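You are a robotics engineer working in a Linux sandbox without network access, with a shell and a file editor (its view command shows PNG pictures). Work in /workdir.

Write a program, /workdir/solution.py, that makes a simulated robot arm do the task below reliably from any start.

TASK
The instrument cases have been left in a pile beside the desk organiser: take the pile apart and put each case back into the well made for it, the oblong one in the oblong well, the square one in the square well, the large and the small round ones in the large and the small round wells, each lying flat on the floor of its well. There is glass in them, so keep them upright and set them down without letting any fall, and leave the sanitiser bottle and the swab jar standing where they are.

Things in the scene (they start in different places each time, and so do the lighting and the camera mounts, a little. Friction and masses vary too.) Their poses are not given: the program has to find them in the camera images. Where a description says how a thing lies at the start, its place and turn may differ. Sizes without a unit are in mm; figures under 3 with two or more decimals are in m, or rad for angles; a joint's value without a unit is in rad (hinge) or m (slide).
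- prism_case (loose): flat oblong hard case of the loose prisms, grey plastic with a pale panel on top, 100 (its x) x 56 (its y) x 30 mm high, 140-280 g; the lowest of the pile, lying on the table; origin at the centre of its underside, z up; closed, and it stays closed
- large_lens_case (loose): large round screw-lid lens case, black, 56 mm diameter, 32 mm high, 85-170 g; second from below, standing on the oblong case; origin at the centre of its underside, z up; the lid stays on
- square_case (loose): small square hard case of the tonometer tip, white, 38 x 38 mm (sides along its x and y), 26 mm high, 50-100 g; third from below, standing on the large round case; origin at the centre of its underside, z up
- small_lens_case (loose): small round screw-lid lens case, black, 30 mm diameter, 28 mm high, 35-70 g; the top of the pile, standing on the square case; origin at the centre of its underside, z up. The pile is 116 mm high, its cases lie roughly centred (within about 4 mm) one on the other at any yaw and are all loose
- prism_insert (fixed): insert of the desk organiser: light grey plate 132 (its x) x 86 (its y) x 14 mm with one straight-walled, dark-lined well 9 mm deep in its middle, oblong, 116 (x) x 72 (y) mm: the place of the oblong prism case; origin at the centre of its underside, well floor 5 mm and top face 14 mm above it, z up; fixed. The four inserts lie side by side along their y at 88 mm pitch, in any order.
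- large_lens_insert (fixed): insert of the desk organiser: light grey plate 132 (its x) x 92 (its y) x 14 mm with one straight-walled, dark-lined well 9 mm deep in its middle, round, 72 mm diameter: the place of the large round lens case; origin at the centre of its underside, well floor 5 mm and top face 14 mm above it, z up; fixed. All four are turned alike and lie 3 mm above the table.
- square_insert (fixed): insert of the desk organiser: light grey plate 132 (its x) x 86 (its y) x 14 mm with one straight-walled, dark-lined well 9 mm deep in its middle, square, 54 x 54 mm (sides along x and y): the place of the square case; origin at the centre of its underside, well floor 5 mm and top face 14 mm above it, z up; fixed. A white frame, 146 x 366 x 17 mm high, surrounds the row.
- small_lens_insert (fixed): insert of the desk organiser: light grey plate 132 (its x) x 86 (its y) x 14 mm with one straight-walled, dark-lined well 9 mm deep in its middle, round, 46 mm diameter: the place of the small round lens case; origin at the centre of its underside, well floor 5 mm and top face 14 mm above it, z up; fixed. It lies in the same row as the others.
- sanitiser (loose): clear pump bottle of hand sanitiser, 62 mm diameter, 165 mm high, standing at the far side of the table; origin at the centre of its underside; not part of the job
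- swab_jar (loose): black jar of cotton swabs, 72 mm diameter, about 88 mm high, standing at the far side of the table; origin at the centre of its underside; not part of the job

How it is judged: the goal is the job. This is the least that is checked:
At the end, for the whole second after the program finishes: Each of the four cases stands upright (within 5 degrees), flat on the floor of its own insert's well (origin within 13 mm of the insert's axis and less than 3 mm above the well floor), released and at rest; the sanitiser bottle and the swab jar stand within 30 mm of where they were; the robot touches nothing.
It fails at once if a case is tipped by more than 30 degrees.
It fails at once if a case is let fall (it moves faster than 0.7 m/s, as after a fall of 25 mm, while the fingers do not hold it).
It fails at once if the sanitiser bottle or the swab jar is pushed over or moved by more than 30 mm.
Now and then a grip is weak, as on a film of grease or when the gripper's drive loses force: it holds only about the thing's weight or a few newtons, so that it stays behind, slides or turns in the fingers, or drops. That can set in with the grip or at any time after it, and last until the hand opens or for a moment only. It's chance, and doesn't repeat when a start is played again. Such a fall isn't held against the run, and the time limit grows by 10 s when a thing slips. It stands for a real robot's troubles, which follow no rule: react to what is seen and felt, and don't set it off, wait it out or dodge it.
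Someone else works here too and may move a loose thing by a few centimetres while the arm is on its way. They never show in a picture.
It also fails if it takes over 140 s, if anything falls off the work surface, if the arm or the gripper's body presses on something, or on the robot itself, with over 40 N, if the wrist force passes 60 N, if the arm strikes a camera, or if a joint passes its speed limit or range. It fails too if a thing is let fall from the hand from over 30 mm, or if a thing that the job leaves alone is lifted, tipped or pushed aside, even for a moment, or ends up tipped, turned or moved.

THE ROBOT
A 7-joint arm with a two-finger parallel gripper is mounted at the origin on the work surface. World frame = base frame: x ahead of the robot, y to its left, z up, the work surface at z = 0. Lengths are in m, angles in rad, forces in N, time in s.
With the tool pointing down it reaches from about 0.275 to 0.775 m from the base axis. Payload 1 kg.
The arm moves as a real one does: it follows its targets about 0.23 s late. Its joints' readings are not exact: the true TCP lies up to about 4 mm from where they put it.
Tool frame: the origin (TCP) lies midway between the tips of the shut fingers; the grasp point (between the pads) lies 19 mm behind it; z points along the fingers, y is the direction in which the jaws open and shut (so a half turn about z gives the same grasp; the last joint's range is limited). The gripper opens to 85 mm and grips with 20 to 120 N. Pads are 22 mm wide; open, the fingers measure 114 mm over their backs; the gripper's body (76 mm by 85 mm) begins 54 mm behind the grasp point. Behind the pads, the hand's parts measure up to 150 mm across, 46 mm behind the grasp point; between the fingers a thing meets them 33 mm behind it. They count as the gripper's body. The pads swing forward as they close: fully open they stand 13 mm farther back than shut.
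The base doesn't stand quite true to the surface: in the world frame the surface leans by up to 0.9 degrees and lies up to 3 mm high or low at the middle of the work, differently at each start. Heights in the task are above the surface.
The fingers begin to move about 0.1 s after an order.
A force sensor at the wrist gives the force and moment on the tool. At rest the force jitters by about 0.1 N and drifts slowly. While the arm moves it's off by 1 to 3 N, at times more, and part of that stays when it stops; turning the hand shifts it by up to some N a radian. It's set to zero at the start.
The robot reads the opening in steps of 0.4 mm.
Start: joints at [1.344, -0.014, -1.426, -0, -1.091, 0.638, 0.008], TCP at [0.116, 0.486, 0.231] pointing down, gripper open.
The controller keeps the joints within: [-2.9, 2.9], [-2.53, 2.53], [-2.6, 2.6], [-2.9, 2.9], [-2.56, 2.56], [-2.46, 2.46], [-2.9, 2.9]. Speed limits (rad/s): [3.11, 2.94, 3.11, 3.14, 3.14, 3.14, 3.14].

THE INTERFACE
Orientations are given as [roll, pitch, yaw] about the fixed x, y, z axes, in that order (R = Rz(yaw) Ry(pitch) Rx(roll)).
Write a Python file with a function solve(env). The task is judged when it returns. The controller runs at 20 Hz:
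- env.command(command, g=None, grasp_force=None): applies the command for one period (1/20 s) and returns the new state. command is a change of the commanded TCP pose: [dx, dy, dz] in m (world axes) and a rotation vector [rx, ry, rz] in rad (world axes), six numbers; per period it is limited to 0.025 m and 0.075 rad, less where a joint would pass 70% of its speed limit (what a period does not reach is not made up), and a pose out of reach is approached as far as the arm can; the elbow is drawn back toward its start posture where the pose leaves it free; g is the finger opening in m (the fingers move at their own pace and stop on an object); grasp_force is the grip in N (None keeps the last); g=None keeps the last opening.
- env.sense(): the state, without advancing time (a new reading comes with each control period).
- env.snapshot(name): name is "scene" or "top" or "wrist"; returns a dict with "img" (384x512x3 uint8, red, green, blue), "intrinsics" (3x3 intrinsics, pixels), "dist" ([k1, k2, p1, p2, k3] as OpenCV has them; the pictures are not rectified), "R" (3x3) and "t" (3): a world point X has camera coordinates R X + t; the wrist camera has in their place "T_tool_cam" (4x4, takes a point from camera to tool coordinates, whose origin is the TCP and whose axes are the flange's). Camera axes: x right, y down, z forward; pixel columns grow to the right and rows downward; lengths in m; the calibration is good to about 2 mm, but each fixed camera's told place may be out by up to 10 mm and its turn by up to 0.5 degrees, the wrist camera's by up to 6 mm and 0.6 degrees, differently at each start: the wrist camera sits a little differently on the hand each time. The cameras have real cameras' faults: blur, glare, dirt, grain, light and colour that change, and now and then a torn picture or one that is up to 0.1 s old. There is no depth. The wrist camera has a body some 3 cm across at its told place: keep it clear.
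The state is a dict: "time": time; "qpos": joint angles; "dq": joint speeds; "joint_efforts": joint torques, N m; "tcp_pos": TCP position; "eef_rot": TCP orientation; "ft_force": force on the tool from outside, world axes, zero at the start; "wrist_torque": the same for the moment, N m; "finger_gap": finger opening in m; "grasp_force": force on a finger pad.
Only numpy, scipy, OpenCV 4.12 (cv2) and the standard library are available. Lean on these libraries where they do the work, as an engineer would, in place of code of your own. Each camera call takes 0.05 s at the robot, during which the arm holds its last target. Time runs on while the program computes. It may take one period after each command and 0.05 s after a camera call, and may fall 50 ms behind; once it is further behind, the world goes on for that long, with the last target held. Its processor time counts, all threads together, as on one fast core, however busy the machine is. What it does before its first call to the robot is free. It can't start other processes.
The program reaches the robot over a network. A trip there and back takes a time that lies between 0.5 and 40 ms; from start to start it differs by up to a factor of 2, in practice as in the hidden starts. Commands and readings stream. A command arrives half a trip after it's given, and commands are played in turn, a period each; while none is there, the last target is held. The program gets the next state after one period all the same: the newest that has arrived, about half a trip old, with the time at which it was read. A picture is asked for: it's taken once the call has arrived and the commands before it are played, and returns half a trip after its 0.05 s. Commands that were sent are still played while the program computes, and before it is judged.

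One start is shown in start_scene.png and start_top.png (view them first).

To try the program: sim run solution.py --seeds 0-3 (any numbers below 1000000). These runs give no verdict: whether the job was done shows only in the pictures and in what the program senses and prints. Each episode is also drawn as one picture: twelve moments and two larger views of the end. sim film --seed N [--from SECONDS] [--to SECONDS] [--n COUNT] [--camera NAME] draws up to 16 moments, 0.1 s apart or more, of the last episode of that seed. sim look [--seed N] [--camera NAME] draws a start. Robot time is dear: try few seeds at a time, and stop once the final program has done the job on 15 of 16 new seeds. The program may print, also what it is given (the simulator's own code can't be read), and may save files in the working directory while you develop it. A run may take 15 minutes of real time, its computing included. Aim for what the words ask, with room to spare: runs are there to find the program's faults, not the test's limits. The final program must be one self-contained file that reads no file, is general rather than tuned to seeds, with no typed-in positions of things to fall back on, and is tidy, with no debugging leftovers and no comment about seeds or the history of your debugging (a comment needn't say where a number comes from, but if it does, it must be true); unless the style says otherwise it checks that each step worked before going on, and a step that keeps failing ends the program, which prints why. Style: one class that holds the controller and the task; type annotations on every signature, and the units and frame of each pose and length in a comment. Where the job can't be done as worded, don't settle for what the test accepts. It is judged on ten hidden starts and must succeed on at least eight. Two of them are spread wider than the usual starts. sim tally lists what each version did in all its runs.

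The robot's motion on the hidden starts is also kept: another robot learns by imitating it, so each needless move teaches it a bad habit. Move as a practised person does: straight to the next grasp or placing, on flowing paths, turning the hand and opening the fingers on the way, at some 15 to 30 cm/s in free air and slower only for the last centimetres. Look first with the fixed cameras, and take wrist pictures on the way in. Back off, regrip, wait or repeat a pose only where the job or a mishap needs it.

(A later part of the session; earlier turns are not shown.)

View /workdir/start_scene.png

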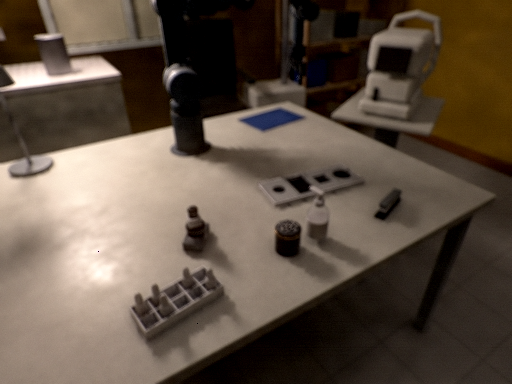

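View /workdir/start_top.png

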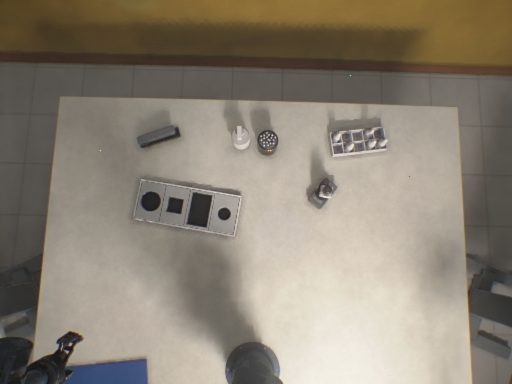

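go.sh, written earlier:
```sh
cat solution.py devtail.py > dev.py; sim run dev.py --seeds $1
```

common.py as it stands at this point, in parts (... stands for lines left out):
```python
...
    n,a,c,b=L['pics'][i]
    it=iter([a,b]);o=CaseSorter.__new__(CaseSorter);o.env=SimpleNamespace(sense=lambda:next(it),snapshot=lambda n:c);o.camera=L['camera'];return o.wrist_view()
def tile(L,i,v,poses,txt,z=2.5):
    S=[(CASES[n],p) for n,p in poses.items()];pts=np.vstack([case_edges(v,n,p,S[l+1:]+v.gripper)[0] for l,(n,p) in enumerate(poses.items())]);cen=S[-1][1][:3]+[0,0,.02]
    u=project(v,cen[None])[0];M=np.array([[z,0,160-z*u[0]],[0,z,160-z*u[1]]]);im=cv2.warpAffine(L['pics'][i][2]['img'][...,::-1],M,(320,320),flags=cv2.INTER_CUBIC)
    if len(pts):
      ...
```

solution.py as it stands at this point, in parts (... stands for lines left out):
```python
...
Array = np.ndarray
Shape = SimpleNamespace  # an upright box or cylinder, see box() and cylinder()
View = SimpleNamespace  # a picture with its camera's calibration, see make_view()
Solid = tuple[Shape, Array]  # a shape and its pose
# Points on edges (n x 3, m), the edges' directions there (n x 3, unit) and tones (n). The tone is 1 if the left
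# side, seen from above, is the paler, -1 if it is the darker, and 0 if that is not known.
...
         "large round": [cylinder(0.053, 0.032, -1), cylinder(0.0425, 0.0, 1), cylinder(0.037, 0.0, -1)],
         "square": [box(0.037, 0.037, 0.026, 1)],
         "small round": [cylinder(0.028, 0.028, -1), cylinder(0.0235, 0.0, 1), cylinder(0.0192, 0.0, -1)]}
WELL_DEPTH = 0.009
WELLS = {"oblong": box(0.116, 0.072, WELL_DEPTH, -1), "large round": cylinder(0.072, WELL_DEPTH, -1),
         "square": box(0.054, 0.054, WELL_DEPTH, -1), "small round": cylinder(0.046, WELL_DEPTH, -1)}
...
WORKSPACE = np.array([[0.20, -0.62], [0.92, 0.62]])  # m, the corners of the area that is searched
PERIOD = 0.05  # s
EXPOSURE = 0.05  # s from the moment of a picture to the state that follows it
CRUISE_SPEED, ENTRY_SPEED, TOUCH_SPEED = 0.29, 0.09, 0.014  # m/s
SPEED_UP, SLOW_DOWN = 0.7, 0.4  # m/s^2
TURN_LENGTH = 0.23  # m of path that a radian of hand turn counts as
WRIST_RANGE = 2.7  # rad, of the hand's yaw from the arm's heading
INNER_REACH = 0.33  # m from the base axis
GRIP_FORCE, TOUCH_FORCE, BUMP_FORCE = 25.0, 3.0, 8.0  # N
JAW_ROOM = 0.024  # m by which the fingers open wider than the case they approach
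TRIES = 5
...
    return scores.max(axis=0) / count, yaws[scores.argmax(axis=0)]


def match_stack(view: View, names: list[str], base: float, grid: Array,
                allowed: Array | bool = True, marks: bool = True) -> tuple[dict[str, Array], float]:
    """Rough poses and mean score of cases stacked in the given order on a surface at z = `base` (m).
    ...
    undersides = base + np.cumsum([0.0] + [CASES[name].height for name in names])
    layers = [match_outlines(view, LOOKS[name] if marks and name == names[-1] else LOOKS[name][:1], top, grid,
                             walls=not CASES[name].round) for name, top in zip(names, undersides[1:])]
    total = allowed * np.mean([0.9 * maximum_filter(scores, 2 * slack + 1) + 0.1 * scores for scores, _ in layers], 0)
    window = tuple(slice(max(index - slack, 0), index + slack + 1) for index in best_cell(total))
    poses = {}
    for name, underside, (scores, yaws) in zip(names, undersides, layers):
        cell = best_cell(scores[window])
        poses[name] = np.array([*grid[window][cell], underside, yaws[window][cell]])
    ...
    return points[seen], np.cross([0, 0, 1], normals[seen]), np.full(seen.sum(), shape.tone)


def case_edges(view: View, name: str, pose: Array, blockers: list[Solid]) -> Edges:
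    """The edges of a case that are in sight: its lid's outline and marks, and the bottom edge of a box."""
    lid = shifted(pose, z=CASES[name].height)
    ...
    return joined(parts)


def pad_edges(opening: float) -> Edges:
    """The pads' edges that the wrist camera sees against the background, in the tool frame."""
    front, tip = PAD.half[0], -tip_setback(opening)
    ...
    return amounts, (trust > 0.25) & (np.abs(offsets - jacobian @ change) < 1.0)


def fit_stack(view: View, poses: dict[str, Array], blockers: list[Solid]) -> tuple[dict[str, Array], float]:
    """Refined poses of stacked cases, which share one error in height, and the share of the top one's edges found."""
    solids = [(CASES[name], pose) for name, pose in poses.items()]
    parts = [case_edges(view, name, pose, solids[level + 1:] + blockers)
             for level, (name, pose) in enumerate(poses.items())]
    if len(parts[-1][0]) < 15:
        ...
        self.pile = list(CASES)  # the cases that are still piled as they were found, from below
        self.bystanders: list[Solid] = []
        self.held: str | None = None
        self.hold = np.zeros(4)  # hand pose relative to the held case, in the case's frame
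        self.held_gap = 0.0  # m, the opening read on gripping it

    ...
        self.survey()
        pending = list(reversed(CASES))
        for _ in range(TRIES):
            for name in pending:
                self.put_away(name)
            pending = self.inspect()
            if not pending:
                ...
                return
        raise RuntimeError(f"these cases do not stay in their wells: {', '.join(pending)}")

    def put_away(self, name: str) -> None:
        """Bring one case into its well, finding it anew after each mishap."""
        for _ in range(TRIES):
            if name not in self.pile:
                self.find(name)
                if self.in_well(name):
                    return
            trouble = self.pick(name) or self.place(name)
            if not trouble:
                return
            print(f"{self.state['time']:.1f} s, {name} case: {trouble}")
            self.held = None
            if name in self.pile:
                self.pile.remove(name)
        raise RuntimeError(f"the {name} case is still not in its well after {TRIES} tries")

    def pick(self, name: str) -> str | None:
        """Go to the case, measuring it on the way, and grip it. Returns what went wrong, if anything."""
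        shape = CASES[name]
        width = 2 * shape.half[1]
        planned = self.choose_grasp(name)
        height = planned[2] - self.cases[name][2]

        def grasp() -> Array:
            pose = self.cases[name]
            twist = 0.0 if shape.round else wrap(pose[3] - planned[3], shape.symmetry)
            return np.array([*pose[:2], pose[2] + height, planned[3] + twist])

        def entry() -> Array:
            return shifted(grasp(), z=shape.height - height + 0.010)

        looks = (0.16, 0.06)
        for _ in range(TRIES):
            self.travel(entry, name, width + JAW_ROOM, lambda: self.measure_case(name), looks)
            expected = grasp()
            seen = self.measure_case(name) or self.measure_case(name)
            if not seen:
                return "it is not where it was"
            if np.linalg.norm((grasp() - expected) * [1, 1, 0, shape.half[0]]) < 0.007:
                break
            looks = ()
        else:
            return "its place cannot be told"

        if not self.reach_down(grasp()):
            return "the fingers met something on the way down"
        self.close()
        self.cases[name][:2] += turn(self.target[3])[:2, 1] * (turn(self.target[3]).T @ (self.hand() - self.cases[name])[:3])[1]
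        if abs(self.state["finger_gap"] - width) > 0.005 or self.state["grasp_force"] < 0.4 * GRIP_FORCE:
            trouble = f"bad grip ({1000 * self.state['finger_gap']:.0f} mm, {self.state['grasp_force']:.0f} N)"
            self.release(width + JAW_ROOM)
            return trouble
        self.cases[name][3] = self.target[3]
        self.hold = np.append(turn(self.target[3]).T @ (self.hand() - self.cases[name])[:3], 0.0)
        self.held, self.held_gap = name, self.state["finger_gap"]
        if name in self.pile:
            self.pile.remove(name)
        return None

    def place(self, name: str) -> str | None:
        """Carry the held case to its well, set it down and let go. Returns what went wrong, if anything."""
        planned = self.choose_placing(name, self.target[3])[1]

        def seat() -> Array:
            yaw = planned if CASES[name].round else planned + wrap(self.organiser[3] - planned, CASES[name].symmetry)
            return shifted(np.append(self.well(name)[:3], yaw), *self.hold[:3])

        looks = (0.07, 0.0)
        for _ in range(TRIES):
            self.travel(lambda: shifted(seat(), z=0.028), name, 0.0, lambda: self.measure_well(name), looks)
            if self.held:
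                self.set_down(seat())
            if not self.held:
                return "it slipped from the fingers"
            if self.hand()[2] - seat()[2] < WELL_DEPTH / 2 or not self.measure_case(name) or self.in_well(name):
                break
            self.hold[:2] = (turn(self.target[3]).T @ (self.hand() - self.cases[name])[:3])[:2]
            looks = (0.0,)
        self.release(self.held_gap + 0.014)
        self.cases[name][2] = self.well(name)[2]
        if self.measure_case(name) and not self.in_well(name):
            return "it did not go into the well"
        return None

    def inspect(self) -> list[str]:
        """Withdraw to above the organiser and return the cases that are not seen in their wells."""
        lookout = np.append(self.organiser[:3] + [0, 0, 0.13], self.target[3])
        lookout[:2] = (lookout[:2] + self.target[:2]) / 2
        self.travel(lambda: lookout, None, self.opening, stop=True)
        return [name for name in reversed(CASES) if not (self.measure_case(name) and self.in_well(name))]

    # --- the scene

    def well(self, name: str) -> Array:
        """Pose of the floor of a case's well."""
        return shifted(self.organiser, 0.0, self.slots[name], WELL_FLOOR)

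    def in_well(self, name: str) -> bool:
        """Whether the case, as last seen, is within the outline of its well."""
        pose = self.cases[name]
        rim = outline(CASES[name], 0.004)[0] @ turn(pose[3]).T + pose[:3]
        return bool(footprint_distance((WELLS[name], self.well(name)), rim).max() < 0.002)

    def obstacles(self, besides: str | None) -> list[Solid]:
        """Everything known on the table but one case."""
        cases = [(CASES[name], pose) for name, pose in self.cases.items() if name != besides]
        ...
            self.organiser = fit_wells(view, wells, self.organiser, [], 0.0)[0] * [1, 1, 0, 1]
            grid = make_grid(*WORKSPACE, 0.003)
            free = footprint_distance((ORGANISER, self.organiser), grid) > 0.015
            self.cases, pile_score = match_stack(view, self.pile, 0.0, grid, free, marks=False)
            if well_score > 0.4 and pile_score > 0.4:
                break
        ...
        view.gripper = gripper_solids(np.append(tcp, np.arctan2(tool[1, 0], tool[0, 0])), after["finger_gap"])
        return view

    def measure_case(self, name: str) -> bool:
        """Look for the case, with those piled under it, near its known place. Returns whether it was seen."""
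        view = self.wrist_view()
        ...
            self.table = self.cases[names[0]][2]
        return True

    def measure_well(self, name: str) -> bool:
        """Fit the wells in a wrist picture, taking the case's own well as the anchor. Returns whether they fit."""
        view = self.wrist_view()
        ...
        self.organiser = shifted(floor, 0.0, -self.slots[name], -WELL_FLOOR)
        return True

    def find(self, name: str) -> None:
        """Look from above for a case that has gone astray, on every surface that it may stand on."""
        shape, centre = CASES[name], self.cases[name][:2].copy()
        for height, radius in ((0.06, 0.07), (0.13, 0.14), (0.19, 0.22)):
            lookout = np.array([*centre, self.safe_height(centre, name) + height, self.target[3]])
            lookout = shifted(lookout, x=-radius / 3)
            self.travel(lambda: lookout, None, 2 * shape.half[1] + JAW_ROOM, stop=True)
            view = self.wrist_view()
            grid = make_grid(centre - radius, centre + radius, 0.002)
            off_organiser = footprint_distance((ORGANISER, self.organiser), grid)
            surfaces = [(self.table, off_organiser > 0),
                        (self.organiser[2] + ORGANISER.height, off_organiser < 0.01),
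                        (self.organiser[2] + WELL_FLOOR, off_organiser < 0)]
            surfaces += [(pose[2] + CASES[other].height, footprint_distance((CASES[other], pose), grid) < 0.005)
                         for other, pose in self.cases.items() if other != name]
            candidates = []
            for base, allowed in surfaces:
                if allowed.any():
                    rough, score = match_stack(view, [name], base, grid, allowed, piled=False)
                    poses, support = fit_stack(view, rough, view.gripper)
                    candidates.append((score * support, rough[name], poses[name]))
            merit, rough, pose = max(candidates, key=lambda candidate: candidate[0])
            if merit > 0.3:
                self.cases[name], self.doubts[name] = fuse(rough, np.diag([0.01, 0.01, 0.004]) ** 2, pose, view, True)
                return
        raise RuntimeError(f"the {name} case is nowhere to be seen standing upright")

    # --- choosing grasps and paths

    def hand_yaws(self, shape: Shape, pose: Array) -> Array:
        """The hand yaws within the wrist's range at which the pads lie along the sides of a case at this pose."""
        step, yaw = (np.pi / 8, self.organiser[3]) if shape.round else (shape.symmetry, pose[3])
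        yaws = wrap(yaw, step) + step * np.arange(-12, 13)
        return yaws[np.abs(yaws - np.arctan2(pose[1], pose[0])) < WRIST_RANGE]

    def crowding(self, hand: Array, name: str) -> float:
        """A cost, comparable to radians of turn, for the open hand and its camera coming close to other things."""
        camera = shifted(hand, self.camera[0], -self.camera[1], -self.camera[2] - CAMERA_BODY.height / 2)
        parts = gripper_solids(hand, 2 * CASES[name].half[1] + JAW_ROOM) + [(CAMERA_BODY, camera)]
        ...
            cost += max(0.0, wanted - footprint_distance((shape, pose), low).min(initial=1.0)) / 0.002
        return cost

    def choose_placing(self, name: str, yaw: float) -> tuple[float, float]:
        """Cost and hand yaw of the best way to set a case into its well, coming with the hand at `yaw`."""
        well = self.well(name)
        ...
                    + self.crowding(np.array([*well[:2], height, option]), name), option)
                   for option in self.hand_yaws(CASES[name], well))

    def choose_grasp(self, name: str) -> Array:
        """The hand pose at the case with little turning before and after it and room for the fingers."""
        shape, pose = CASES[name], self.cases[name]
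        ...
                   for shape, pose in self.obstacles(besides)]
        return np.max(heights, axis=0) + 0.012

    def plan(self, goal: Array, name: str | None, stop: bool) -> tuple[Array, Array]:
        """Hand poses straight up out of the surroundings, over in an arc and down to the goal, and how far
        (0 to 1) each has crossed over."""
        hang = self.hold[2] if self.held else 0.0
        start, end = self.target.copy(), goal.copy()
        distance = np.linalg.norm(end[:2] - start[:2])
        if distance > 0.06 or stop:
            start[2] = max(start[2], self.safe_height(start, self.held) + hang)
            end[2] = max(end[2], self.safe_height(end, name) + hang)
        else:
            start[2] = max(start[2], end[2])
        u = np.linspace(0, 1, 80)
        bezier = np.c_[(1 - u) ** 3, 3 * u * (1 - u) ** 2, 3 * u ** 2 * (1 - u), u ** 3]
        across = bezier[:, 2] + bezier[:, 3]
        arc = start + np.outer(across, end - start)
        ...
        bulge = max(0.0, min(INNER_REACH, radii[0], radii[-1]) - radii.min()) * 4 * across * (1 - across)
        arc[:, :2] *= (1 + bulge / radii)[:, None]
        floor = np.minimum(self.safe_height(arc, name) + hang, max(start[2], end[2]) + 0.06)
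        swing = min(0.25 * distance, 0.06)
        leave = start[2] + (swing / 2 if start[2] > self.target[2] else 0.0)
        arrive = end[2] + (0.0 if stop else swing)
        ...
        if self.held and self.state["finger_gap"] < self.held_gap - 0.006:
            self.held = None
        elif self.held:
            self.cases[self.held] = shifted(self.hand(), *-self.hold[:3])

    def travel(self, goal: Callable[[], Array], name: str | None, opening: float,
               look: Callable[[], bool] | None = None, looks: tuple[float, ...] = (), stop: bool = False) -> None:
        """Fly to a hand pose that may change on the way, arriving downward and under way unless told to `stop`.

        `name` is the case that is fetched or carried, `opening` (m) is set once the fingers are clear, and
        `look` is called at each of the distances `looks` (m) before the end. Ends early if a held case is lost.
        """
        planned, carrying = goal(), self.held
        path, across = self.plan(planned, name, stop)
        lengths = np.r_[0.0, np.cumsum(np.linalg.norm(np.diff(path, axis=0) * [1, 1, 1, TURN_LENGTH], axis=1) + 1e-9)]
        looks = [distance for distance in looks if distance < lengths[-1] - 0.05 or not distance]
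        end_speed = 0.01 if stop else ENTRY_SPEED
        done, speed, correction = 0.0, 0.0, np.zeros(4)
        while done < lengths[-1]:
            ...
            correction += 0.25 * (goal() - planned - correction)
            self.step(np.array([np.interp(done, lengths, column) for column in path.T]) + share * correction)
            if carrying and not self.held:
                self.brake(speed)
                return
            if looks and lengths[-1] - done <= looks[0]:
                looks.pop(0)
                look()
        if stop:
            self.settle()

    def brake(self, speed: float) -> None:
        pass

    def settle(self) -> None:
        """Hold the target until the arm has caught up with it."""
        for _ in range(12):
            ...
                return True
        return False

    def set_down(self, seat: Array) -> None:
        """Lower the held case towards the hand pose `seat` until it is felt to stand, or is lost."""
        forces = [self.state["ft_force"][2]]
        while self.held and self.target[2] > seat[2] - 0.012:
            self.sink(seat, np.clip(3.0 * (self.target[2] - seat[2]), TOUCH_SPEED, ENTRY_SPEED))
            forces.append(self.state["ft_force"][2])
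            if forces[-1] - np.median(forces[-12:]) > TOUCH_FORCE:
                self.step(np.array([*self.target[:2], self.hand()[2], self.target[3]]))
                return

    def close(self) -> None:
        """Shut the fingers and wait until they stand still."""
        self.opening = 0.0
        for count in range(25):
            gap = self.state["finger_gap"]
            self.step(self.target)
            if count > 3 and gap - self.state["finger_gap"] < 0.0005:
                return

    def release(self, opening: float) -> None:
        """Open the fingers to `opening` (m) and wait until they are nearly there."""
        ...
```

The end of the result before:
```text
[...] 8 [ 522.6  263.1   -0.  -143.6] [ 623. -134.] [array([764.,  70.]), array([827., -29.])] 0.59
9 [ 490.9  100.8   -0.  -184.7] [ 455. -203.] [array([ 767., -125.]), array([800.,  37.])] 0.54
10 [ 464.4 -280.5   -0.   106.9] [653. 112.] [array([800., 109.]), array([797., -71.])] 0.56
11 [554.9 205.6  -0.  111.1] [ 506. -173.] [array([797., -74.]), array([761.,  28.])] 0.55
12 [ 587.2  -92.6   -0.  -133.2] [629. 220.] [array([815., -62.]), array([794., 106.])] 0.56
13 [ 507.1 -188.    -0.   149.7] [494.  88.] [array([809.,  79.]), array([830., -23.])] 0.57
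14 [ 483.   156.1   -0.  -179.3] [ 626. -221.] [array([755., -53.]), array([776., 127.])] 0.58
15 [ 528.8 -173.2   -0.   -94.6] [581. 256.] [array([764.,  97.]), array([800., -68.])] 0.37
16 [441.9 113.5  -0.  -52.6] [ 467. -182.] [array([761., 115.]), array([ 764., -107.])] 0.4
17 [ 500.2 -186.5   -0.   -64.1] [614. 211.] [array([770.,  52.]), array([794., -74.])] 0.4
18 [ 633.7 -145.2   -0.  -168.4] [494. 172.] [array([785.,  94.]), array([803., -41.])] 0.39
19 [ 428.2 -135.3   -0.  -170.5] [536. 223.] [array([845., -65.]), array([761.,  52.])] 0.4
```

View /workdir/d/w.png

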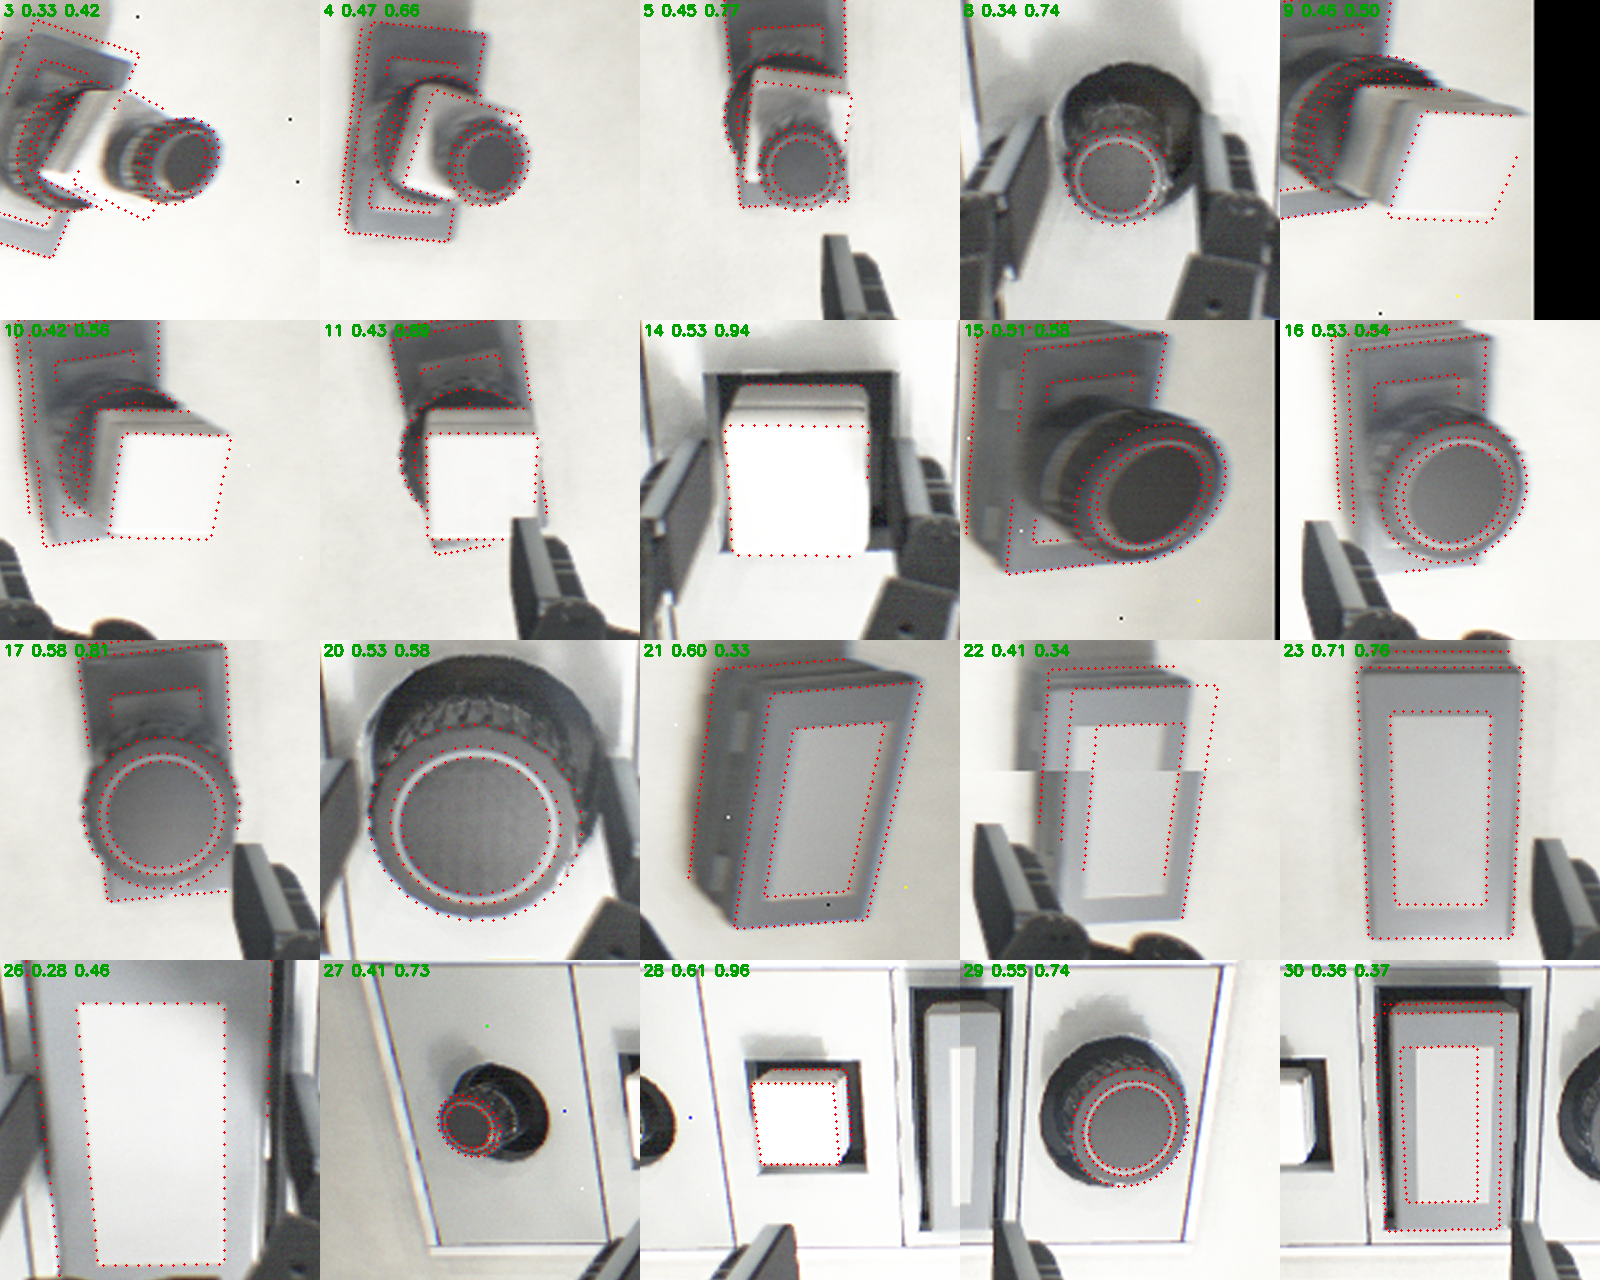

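```bash
cd /workdir; cat > ed.py <<'E'
s=open('solution.py').read()
def rep(a,b):
    global s
    assert s.count(a)==1,(s.count(a),a)
    s=s.replace(a,b)
def between(a,b,new):
    global s
    i=s.index(a);j=s.index(b,i);s=s[:i]+new+s[j:]
def save():open('solution.py','w').write(s)
E
python3 - <<'E'
from ed import *
rep('WELL_DEPTH = 0.009','LOOKS_IN_WELL = dict(LOOKS, oblong=[box(0.098, 0.055, 0.030, 1), LOOKS["oblong"][1]])\nWELL_DEPTH = 0.009')
rep("Solid = tuple","Looks = dict[str, list[Shape]]  # outlines by the name of the case, see LOOKS\nSolid = tuple")
between('def match_stack','    total = allowed','''def match_stack(view: View, looks: Looks, base: float, grid: Array,
                allowed: Array | bool = True) -> tuple[dict[str, Array], float]:
    """Rough poses and mean score of cases stacked in the given order on a surface at z = `base` (m)."""
    slack = int(round(0.005 / (grid[1, 0, 0] - grid[0, 0, 0])))  # cells by which a case may lie off centre
    undersides = base + np.cumsum([0.0] + [CASES[name].height for name in looks])
    layers = [match_outlines(view, shapes if top == undersides[-1] else shapes[:1], top, grid, not shapes[0].round)
              for shapes, top in zip(looks.values(), undersides[1:])]
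''')
rep("in zip(names, undersides, layers)","in zip(looks, undersides, layers)")
between('def case_edges','def pad_edges','''def case_edges(view: View, shapes: list[Shape], pose: Array, blockers: list[Solid]) -> Edges:
    """The edges of a case that are in sight: its lid's outline and marks, and the bottom edge of a box."""
    lid = shifted(pose, z=shapes[0].height)
    parts = [ring_of_edges(view, shape, lid, 0.003, blockers) for shape in shapes]
    if not shapes[0].round:
        parts.append(ring_of_edges(view, shapes[0], pose, 0.003, blockers, bottom=True))
    return joined(parts)


''')
rep("def fit_stack(view: View, poses: dict[str, Array], blockers: list[Solid])","def fit_stack(view: View, looks: Looks, poses: dict[str, Array])")
rep("case_edges(view, name, pose, solids[level + 1:] + blockers)","case_edges(view, looks[name], pose, solids[level + 1:] + view.gripper)")
rep("12.0 ** 2","9.0 ** 2")
rep("match_stack(view, self.pile, 0.0, grid, free, marks=False)","match_stack(view, {name: LOOKS[name][:1] for name in CASES}, 0.0, grid, free)")
rep("0.29, 0.09, 0.014","0.29, 0.09, 0.012")
rep("25.0, 3.0, 8.0","22.0, 3.0, 8.0")
between('    def put_away','    # --- the scene','''    def put_away(self, name: str) -> None:
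        """Bring one case into its well, looking for it anew after each mishap."""
        for _ in range(TRIES):
            trouble = self.pick(name) or self.place(name)
            if not trouble:
                return
            print(f"{self.state['time']:.1f} s, {name} case: {trouble}.")
            self.find(name)
        raise RuntimeError(f"the {name} case is still not in its well after {TRIES} tries")

    def pick(self, name: str) -> str | None:
        """Go to the case, measuring it on the way, and grip it. Returns what went wrong, if anything."""
        shape = CASES[name]
        width = 2 * shape.half[1]
        planned = self.choose_grasp(name)
        height = planned[2] - self.cases[name][2]

        def grasp() -> Array:
            pose = self.cases[name]
            twist = 0.0 if shape.round else wrap(pose[3] - planned[3], shape.symmetry)
            return np.array([*pose[:2], pose[2] + height, planned[3] + twist])

        for _ in range(TRIES):
            self.travel(lambda: shifted(grasp(), z=shape.height - height + 0.008), name, width + JAW_ROOM,
                        lambda: self.measure_case(name, self.wrist_view()))
            expected = grasp()
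            if not any(self.measure_case(name, self.wrist_view()) for _ in range(2)):
                return "it is not where it was"
            if np.linalg.norm((grasp() - expected) * [1, 1, 0, shape.half[0]]) < 0.008:
                break
        else:
            return "it is seen in a new place each time"

        if not self.reach_down(grasp()):
            return "the fingers did not get down round it"
        self.close()
        gap, force = self.state["finger_gap"], self.state["grasp_force"]
        if abs(gap - width) > 0.005 or force < GRIP_FORCE / 2:
            self.release(width + JAW_ROOM)
            return f"the grip is bad ({1000 * gap:.0f} mm, {force:.0f} N)"
        self.held, self.held_gap = name, gap
        self.hold = self.hand_from(name) * [1, 0, 1]
        if name in self.pile:
            self.pile.remove(name)
        return None

    def place(self, name: str) -> str | None:
        """Carry the held case to its well, set it down and let go. Returns what went wrong, if anything."""
        shape = CASES[name]
        planned = self.choose_placing(name)

        def seat() -> Array:
            twist = 0.0 if shape.round else wrap(self.organiser[3] - planned, shape.symmetry)
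            return shifted(np.append(self.well(name)[:3], planned + twist), *self.hold)

        for _ in range(TRIES):
            self.travel(lambda: shifted(seat(), z=0.028), name, 0.0, lambda: self.measure_well(name))
            if self.held and not any(self.measure_well(name) for _ in range(2)):
                print(f"The {name} well is unclear in the wrist picture; going by its last known place.")
            self.set_down(seat())
            if not self.held:
                return "it slipped from the fingers"
            stands_high = self.hand()[2] - seat()[2] > WELL_DEPTH / 2
            if not stands_high or not self.measure_case(name, self.wrist_view()) or self.in_well(name, -0.003):
                break
            self.hold[:2] = self.hand_from(name)[:2]  # it stands on the rim: allow for how it now lies in the hand
        self.release(self.held_gap + 0.014)
        self.cases[name][2] = self.well(name)[2]
        if self.measure_case(name, self.wrist_view()) and not self.in_well(name):
            return "it did not go into the well"
        return None

    def inspect(self) -> list[str]:
        """Withdraw to above the organiser and return the cases that are not in their wells."""
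        lookout = np.array([*(self.organiser[:2] + self.target[:2]) / 2, self.organiser[2] + 0.13, self.target[3]])
        self.travel(lambda: lookout, None, self.opening, stop=True)
        doubtful = list(reversed(CASES))
        for _ in range(2):
            view = self.wrist_view()
            doubtful = [name for name in doubtful if not (self.measure_case(name, view) and self.in_well(name))]
            if not doubtful:
                break
        for name in doubtful:
            self.find(name)
        return [name for name in doubtful if not self.in_well(name)]

''')
between('    def in_well','    def obstacles','''    def in_well(self, name: str, allowance: float = 0.002) -> bool:
        """Whether the case, as last seen, passes the outline of its well by less than `allowance` (m)."""
        pose = self.cases[name]
        rim = outline(CASES[name], 0.004)[0] @ turn(pose[3]).T + pose[:3]
        return bool(footprint_distance((WELLS[name], self.well(name)), rim).max() < allowance)

    def hand_from(self, name: str) -> Array:
        """The TCP (m) as seen from a case's origin, along the axes of the hand's pose."""
        return (self.hand() - self.cases[name])[:3] @ turn(self.target[3])

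''')
rep("self.hold = np.zeros(4)  # hand pose relative to the held case, in the case's frame","self.hold = np.zeros(3)  # m, see hand_from(), for the held case")
rep("*-self.hold[:3])","*-self.hold)")
between('    def measure_case','    def measure_well','''    def measure_case(self, name: str, view: View, radius: float | None = None) -> bool:
        """Look for the case, with those piled under it, within `radius` (m) of its known place."""
        piled, centre = name in self.pile, self.cases[name][:2]
        sunk = not piled and footprint_distance((WELLS[name], self.well(name)), centre) < 0
        looks = {each: (LOOKS_IN_WELL if sunk else LOOKS)[each] for each in (self.pile if piled else [name])}
        radius = radius or (0.016 if sunk else 0.055)
        base = self.cases[next(iter(looks))][2]
        rough, score = match_stack(view, looks, base, make_grid(centre - radius, centre + radius, 0.0015))
        poses, support = fit_stack(view, looks, rough)
        if score < MIN_SCORE or support < MIN_SUPPORT:
            return False
        for each, pose in poses.items():
            self.cases[each], self.doubts[each] = fuse(self.cases[each], self.doubts[each], pose, view, loose=True)
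        if piled:
            self.table = self.cases[self.pile[0]][2]
        return True

''')
rep("TRIES = 5\n","TRIES = 5\nMIN_SCORE, MIN_SUPPORT = 0.33, 0.45  # of an outline's match and of its fitted edges, for a case to count as seen\n")
between('    def find','    # --- choosing','''    def find(self, name: str) -> None:
        """Look from above, and ever more widely, for a case that may have gone astray."""
        centre = self.cases[name][:2].copy()
        for height, radius in ((0.05, 0.07), (0.12, 0.14), (0.18, 0.22)):
            lookout = np.array([*centre, self.safe_height(centre, name) + height, self.target[3]])
            lookout = shifted(lookout, x=-radius / 3)
            self.travel(lambda: lookout, None, 2 * CASES[name].half[1] + JAW_ROOM, stop=True)
            view = self.wrist_view()
            if name in self.pile and self.measure_case(name, view, radius):
                return
            if self.find_alone(name, view, make_grid(centre - radius, centre + radius, 0.0015)):
                self.pile = [each for each in self.pile if each != name]
                return
        raise RuntimeError(f"the {name} case is nowhere to be seen standing upright")

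    def find_alone(self, name: str, view: View, grid: Array) -> bool:
        """Search the grid for a case on every surface that it may stand on."""
        off_organiser = footprint_distance((ORGANISER, self.organiser), grid)
        off_wells = np.min([footprint_distance((WELLS[each], self.well(each)), grid) for each in WELLS], axis=0)
        surfaces = [(self.table, off_organiser > 0, LOOKS),
                    (self.organiser[2] + ORGANISER.height, off_organiser < 0.01, LOOKS),
                    (self.organiser[2] + WELL_FLOOR, off_wells < 0, LOOKS_IN_WELL)]
        surfaces += [(pose[2] + CASES[other].height, footprint_distance((CASES[other], pose), grid) < 0.005, LOOKS)
                     for other, pose in self.cases.items() if other != name]
        candidates = []
        for base, allowed, looks in surfaces:
            if allowed.any():
                rough, score = match_stack(view, {name: looks[name]}, base, grid, allowed)
                poses, support = fit_stack(view, looks, rough)
                candidates.append((score, support, rough[name], poses[name]))
        score, support, rough, pose = max(candidates, key=lambda candidate: candidate[0] * candidate[1])
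        if score < MIN_SCORE or support < MIN_SUPPORT:
            return False
        self.cases[name], self.doubts[name] = fuse(rough, np.diag([0.01, 0.01, 0.004]) ** 2, pose, view, loose=True)
        return True

''')
between('    def choose_placing','    def choose_grasp','''    def choose_placing(self, name: str) -> float:
        """The hand yaw at the held case's well with little turning and room for the hand."""
        well = self.well(name)

        def cost(yaw: float) -> float:
            hand = np.array([*well[:2], well[2] + self.hold[2], yaw])
            return abs(yaw - self.target[3]) + 0.3 * abs(yaw - well[3]) + self.crowding(hand, name)

        return min(self.hand_yaws(CASES[name], well), key=cost)

''')
between('    def plan','        u = np.lin','''    def plan(self, goal: Array, name: str | None, stop: bool) -> tuple[Array, Array]:
        """Hand poses straight up out of the surroundings, over in an arc and straight down to the goal, and
        how far (0 to 1) each has crossed over."""
        hang = self.hold[2] if self.held else 0.0
        start, end = self.target.copy(), goal.copy()
        distance = np.linalg.norm(end[:2] - start[:2])
        start[2] = max(start[2], self.safe_height(start, None) + 0.005)
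        if distance > 0.06:
            start[2] = max(start[2], self.safe_height(start, self.held) + hang)
            end[2] = max(end[2] + (0.0 if stop else 0.022), self.safe_height(end, name) + hang)
        else:
            start[2] = max(start[2], min(end[2], start[2] + 0.02))
''')
rep("swing = min(0.25 * distance, 0.06)","swing = min(0.2 * distance, 0.045)")
between('    def travel','        planned, carrying','''    def travel(self, goal: Callable[[], Array], name: str | None, opening: float,
               look: Callable[[], bool] | None = None, stop: bool = False) -> None:
        """Fly to a hand pose that may change on the way, arriving downward and under way unless told to `stop`.

        `name` is the case that is fetched or carried, `opening` (m) is set once the fingers are clear, and
        `look` is called on the way in until it succeeds. Ends early if a held case is lost.
        """
''')
rep("        looks = [distance for distance in looks if distance < lengths[-1] - 0.05 or not distance]\n","        looks = [left for left in (0.13, 0.07) if look and left < lengths[-1] - 0.04]\n")
rep('''                self.brake(speed)
''','')
rep('''                looks.pop(0)
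                look()
''','''                looks = [] if look() else looks[1:]
''')
between('    def brake','    def settle','')
between('    def set_down','    def close','''    def set_down(self, seat: Array) -> None:
        """Lower the held case towards the hand pose `seat` until it is felt to stand, or is lost.

        A case that touches early may hang askew, so it is then pressed somewhat harder, which levels it.
        """
        forces = [self.state["ft_force"][2]]
        touched = False
        while self.held and self.target[2] > seat[2] - 0.012:
            speed = 0.0 if touched else 2.6 * (self.target[2] - seat[2])
            self.sink(seat, np.clip(speed, TOUCH_SPEED, ENTRY_SPEED))
            push = self.state["ft_force"][2] - np.median(forces[-12:])
            touched = push > TOUCH_FORCE
            if push > (TOUCH_FORCE if self.hand()[2] - seat[2] < WELL_DEPTH / 2 else BUMP_FORCE):
                self.step(np.array([*self.target[:2], self.hand()[2], self.target[3]]))
                return
            if not touched:
                forces.append(self.state["ft_force"][2])

''')
rep('''            for name in pending:
                self.put_away''','''            for name in pending:
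                self.put_away''')
save()
s=open('common.py').read().replace("case_edges(v,n,p,","case_edges(v,LOOKS[n],p,");open('common.py','w').write(s)
E
cat > ov.py <<'E'
from common import *
L=load(sys.argv[1]);sel=[int(x) for x in sys.argv[2].split(',')] if len(sys.argv)>2 else None
ims=[]
for name,i,args,r in L['calls']:
    if name=='match_stack':sc=r[1]
    if name=='fit_stack' and (not sel or i in sel):ims.append(tile(L,i,getview(L,i),r[0],f'{i} {sc:.2f} {r[1]:.2f}',1.5 if sel else 2.5))
sheet(ims)
E
cat > br.sh <<'E'
for k in "$@"; do echo "== $k"; grep -E "set_down|close|rel well|False|find|pick [a-zA-MO-Z]|place [a-zA-MO-Z]" d/r$k.txt | cut -c1-150; done
E
sh go.sh 1-4; sh br.sh 1 2 3 4
```

```text
seed 1: ran (28.25 s, 0.35 s of it while the program computed)
  peaks (forces smoothed over 0.04 s; joint_speed as a share of its limit): {'wrist_N': 15.71, 'joint_speed': 0.2}
  printed:
    All four cases are in their wells.
    log 1
seed 2: ran (33.05 s, 0.28 s of it while the program computed)
  peaks (forces smoothed over 0.04 s; joint_speed as a share of its limit): {'wrist_N': 17.77, 'joint_speed': 0.22}
  printed:
    All four cases are in their wells.
    log 3
seed 3: ran (32.33 s, 0.48 s of it while the program computed)
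  peaks (forces smoothed over 0.04 s; joint_speed as a share of its limit): {'wrist_N': 20.62, 'joint_speed': 0.28}
  printed:
    All four cases are in their wells.
    log 2
seed 4: ran (32.81 s, 0.41 s of it while the program computed)
  peaks (forces smoothed over 0.04 s; joint_speed as a share of its limit): {'wrist_N': 17.93, 'joint_speed': 0.39}
  printed:
    10.9 s, square case: it slipped from the fingers.
    All four cases are in their wells.
    log 4
seed 1 drawn, picture: /workdir/pics/film_26_1.png
seed 2 drawn, picture: /workdir/pics/film_26_2.png
seed 3 drawn, picture: /workdir/pics/film_26_3.png
seed 4 drawn, picture: /workdir/pics/film_26_4.png
4 run
== 1
3.93-4.33 close None gap 28.9 F 22.0
5.80-7.10 set_down None above seat [0.2 0.3 0.9 0. ]
7.38-7.38 measure_case False small round [602.3 -65.2   8.  178.5] rel well [0.2 0.3 0.  3.4]
9.45-9.80 close None gap 37.5 F 23.6
10.85-10.93 measure_well False [ 617.5 -152.2    8.   175.2]
11.65-12.95 set_down None above seat [ 0.2  0.3  1.3 -0.1]
13.23-13.23 measure_case True square [ 616.6 -151.2    5.5  171.9] rel well [-0.7  1.1 -1.6 -3.6]
14.32-14.32 measure_case False large round [618.8 142.   29.8   0. ]
15.68-16.08 close None gap 55.1 F 23.2
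18.15-19.45 set_down None above seat [ 0.2  0.3  1.3 -0.1]
19.73-19.73 measure_case True large round [ 632.2 -238.5    6.2    0. ] rel well [  -0.3    0.4   -0.4 -173.6]
22.34-22.74 close None gap 55.5 F 24.7
23.89-25.29 set_down None above seat [ 0.1  0.3 -0.1  0.7]
25.57-25.57 measure_case True oblong [584.9  24.4   8.7 210.8] rel well [-1.7  0.4 -0.  33.5]
26.89-26.89 measure_case True small round [602.  -65.2   8.3   0. ] rel well [  -0.1   -2.5   -0.5 -177.3]
26.89-26.89 measure_case True square [ 617.1 -151.6    5.4  177.2] rel well [-0.6 -2.3 -3.4 -0.1]
26.89-26.89 measure_case True large round [ 632.1 -239.2    6.1    0. ] rel well [  -1.1   -3.3   -2.6 -177.3]
26.89-26.89 measure_case True oblong [584.5  24.5   8.5 188.8] rel well [-2.2  0.5 -0.2 11.5]
== 2
3.49-3.84 close None gap 28.9 F 22.0
6.38-7.42 set_down None above seat [0.3 0.2 4.3 0. ]
7.69-7.69 measure_case False small round [ 521.8 -263.1    0.    30.4] rel well [0.3 0.2 0.  3.7]
9.61-9.61 measure_case False square [ 457.2  262.5   60.  1142.1]
9.88-9.88 measure_case False square [ 457.2  262.5   60.  1142.1]
10.84-11.19 close None gap 37.5 F 21.9
13.18-14.22 set_down None above seat [0.2 0.4 4.4 0. ]
14.49-14.49 measure_case True square [515.  -87.9   0.   40.7] rel well [-1.5  0.5  0.2 13.3]
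17.02-17.38 close None gap 55.1 F 22.5
19.52-19.59 measure_well False [ 523.7 -352.3   -0.1   27.4]
20.27-21.48 set_down None above seat [ 0.2  0.2  2.6 -0. ]
21.74-21.74 measure_case True large round [ 523.9 -351.4    0.1    0. ] rel well [ -0.5   0.3   0.  -27.8]
24.16-24.16 measure_case False oblong [ 458.9  260.5   -3.7 1376. ]
24.43-24.43 measure_case False oblong [ 458.9  260.5   -3.7 1376. ]
25.44-25.79 close None gap 55.5 F 25.2
28.38-29.52 set_down None above seat [ 0.1  0.3  2.9 -0.2]
29.79-29.79 measure_case True oblong [ 515.  -176.     0.6   36.3] rel well [-4.4 -0.1  0.2 10.2]
30.96-30.96 measure_case True small round [ 520.4 -263.1    0.4    0. ] rel well [ -1.2   0.8  -0.  -26.1]
30.96-30.96 measure_case True square [515.1 -86.9  -0.1  54.6] rel well [-1.9  1.  -0.5 28.5]
30.96-30.96 measure_case True large round [ 523.1 -351.8   -0.1    0. ] rel well [ -0.9   0.1  -0.5 -26.1]
30.96-30.96 measure_case True oblong [ 514.7 -175.5    0.6   31.8] rel well [-4.7  0.5  0.2  5.7]
== 3
3.64-3.64 measure_case False small round [ 635. -203.   88.    0.]
4.95-5.35 close None gap 28.9 F 21.9
7.82-8.82 set_down None above seat [ 0.2  0.6  5.5 -0. ]
8.90-8.90 measure_case False small round [ 550.8  285.7   11.6 -164.5] rel well [ 0.2  0.6  5.5 11.1]
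9.18-9.18 measure_case False small round [ 550.8  285.7    6.1 -164.5] rel well [ 0.2  0.6  0.  11.1]
12.15-12.50 close None gap 37.5 F 23.3
14.66-15.91 set_down None above seat [ 0.2  0.4  1.7 -0.5]
16.19-16.19 measure_case True square [ 536.2  195.3    6.6 1397.6] rel well [  -0.1    0.1   -0.9 1572.7]
18.95-19.35 close None gap 55.1 F 23.5
20.50-20.57 measure_well False [ 521.   108.6    7.5 -175.2]
21.34-22.74 set_down None above seat [ 0.1  0.4 -0.  -0. ]
23.02-23.02 measure_case False large round [ 521.6  108.2    7.6 -175.2] rel well [0.1 0.4 0.  0.1]
25.64-26.04 close None gap 55.5 F 26.4
28.85-30.05 set_down None above seat [0.  0.4 2.2 0.1]
30.33-30.33 measure_case True oblong [ 564.3  369.7    8.9 2958.4] rel well [  -1.2    0.4    0.9 3133.7]
31.66-31.66 measure_case False small round [ 550.8  285.7    6.1 -164.5] rel well [ 0.7  3.1 -1.9 10.8]
31.66-31.66 measure_case True square [ 536.   194.6    6.5 1406.9] rel well [   1.2   -1.4   -1.5 1582.2]
31.66-31.66 measure_case True large round [520.5 106.6   7.6   0. ] rel well [  1.   -2.6  -0.4 175.3]
31.66-31.66 measure_case True oblong [ 564.6  369.4    8.9 2961.6] rel well [  -0.8    0.2    0.9 3136.9]
31.74-31.74 measure_case True small round [549.3 285.1   6.8   0. ] rel well [ -0.8   2.5  -1.2 175.3]
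== 4
4.58-4.93 close None gap 28.9 F 22.9
6.22-7.77 set_down None above seat [ 0.2  0.3 -2.1 -0.1]
8.03-8.03 measure_case False small round [ 523.    22.1   10.2 -173.2] rel well [ 0.2  0.3  0.  -4.5]
10.02-10.37 close None gap 37.5 F 23.8
10.87-10.87 set_down None above seat [  21.  -229.9   75.5 -659.6]
10.37-10.87 place it slipped from the fingers 
10.87-11.68 find None 
12.20-12.20 measure_case True square [ 557.7 -124.9   62.7  739.8] rel well [  20.1 -233.3   52.5  908.5]
12.75-13.10 close None gap 37.5 F 24.1
14.78-16.28 set_down None above seat [ 0.2  0.3 -1.2 -0.1]
16.55-16.55 measure_case True square [ 537.7  108.8    8.4 1389.5] rel well [  -0.2    0.4   -1.  1557.5]
18.63-18.98 close None gap 55.1 F 23.1
20.82-22.32 set_down None above seat [ 0.1  0.4 -1.2  0.1]
22.58-22.58 measure_case False large round [ 553.3  195.1    9.6 -167.9] rel well [ 0.1  0.4  0.  -0.2]
24.25-24.25 measure_case False oblong [ 559.8 -122.9    1.4 1340.2]
25.53-25.88 close None gap 55.5 F 25.0
28.47-29.92 set_down None above seat [ 0.3  0.2 -0.8  0.1]
30.18-30.18 measure_case True oblong [ 568.9  282.6    9.5 2964.7] rel well [   0.4    0.4    0.4 3133. ]
31.50-31.50 measure_case True small round [523.2  21.6   9.8   0. ] rel well [ -1.   -0.4   0.7 168.3]
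31.50-31.50 measure_case True square [ 538.   108.6    8.1 1410.4] rel well [  -1.    -0.1   -1.  1578.6]
31.50-31.50 measure_case True large round [552.9 195.4   9.7   0. ] rel well [ -0.8  -0.1   0.6 168.3]
31.50-31.50 measure_case True oblong [ 568.6  282.9    9.5 2963.6] rel well [   0.1    0.6    0.4 3131.9]
```

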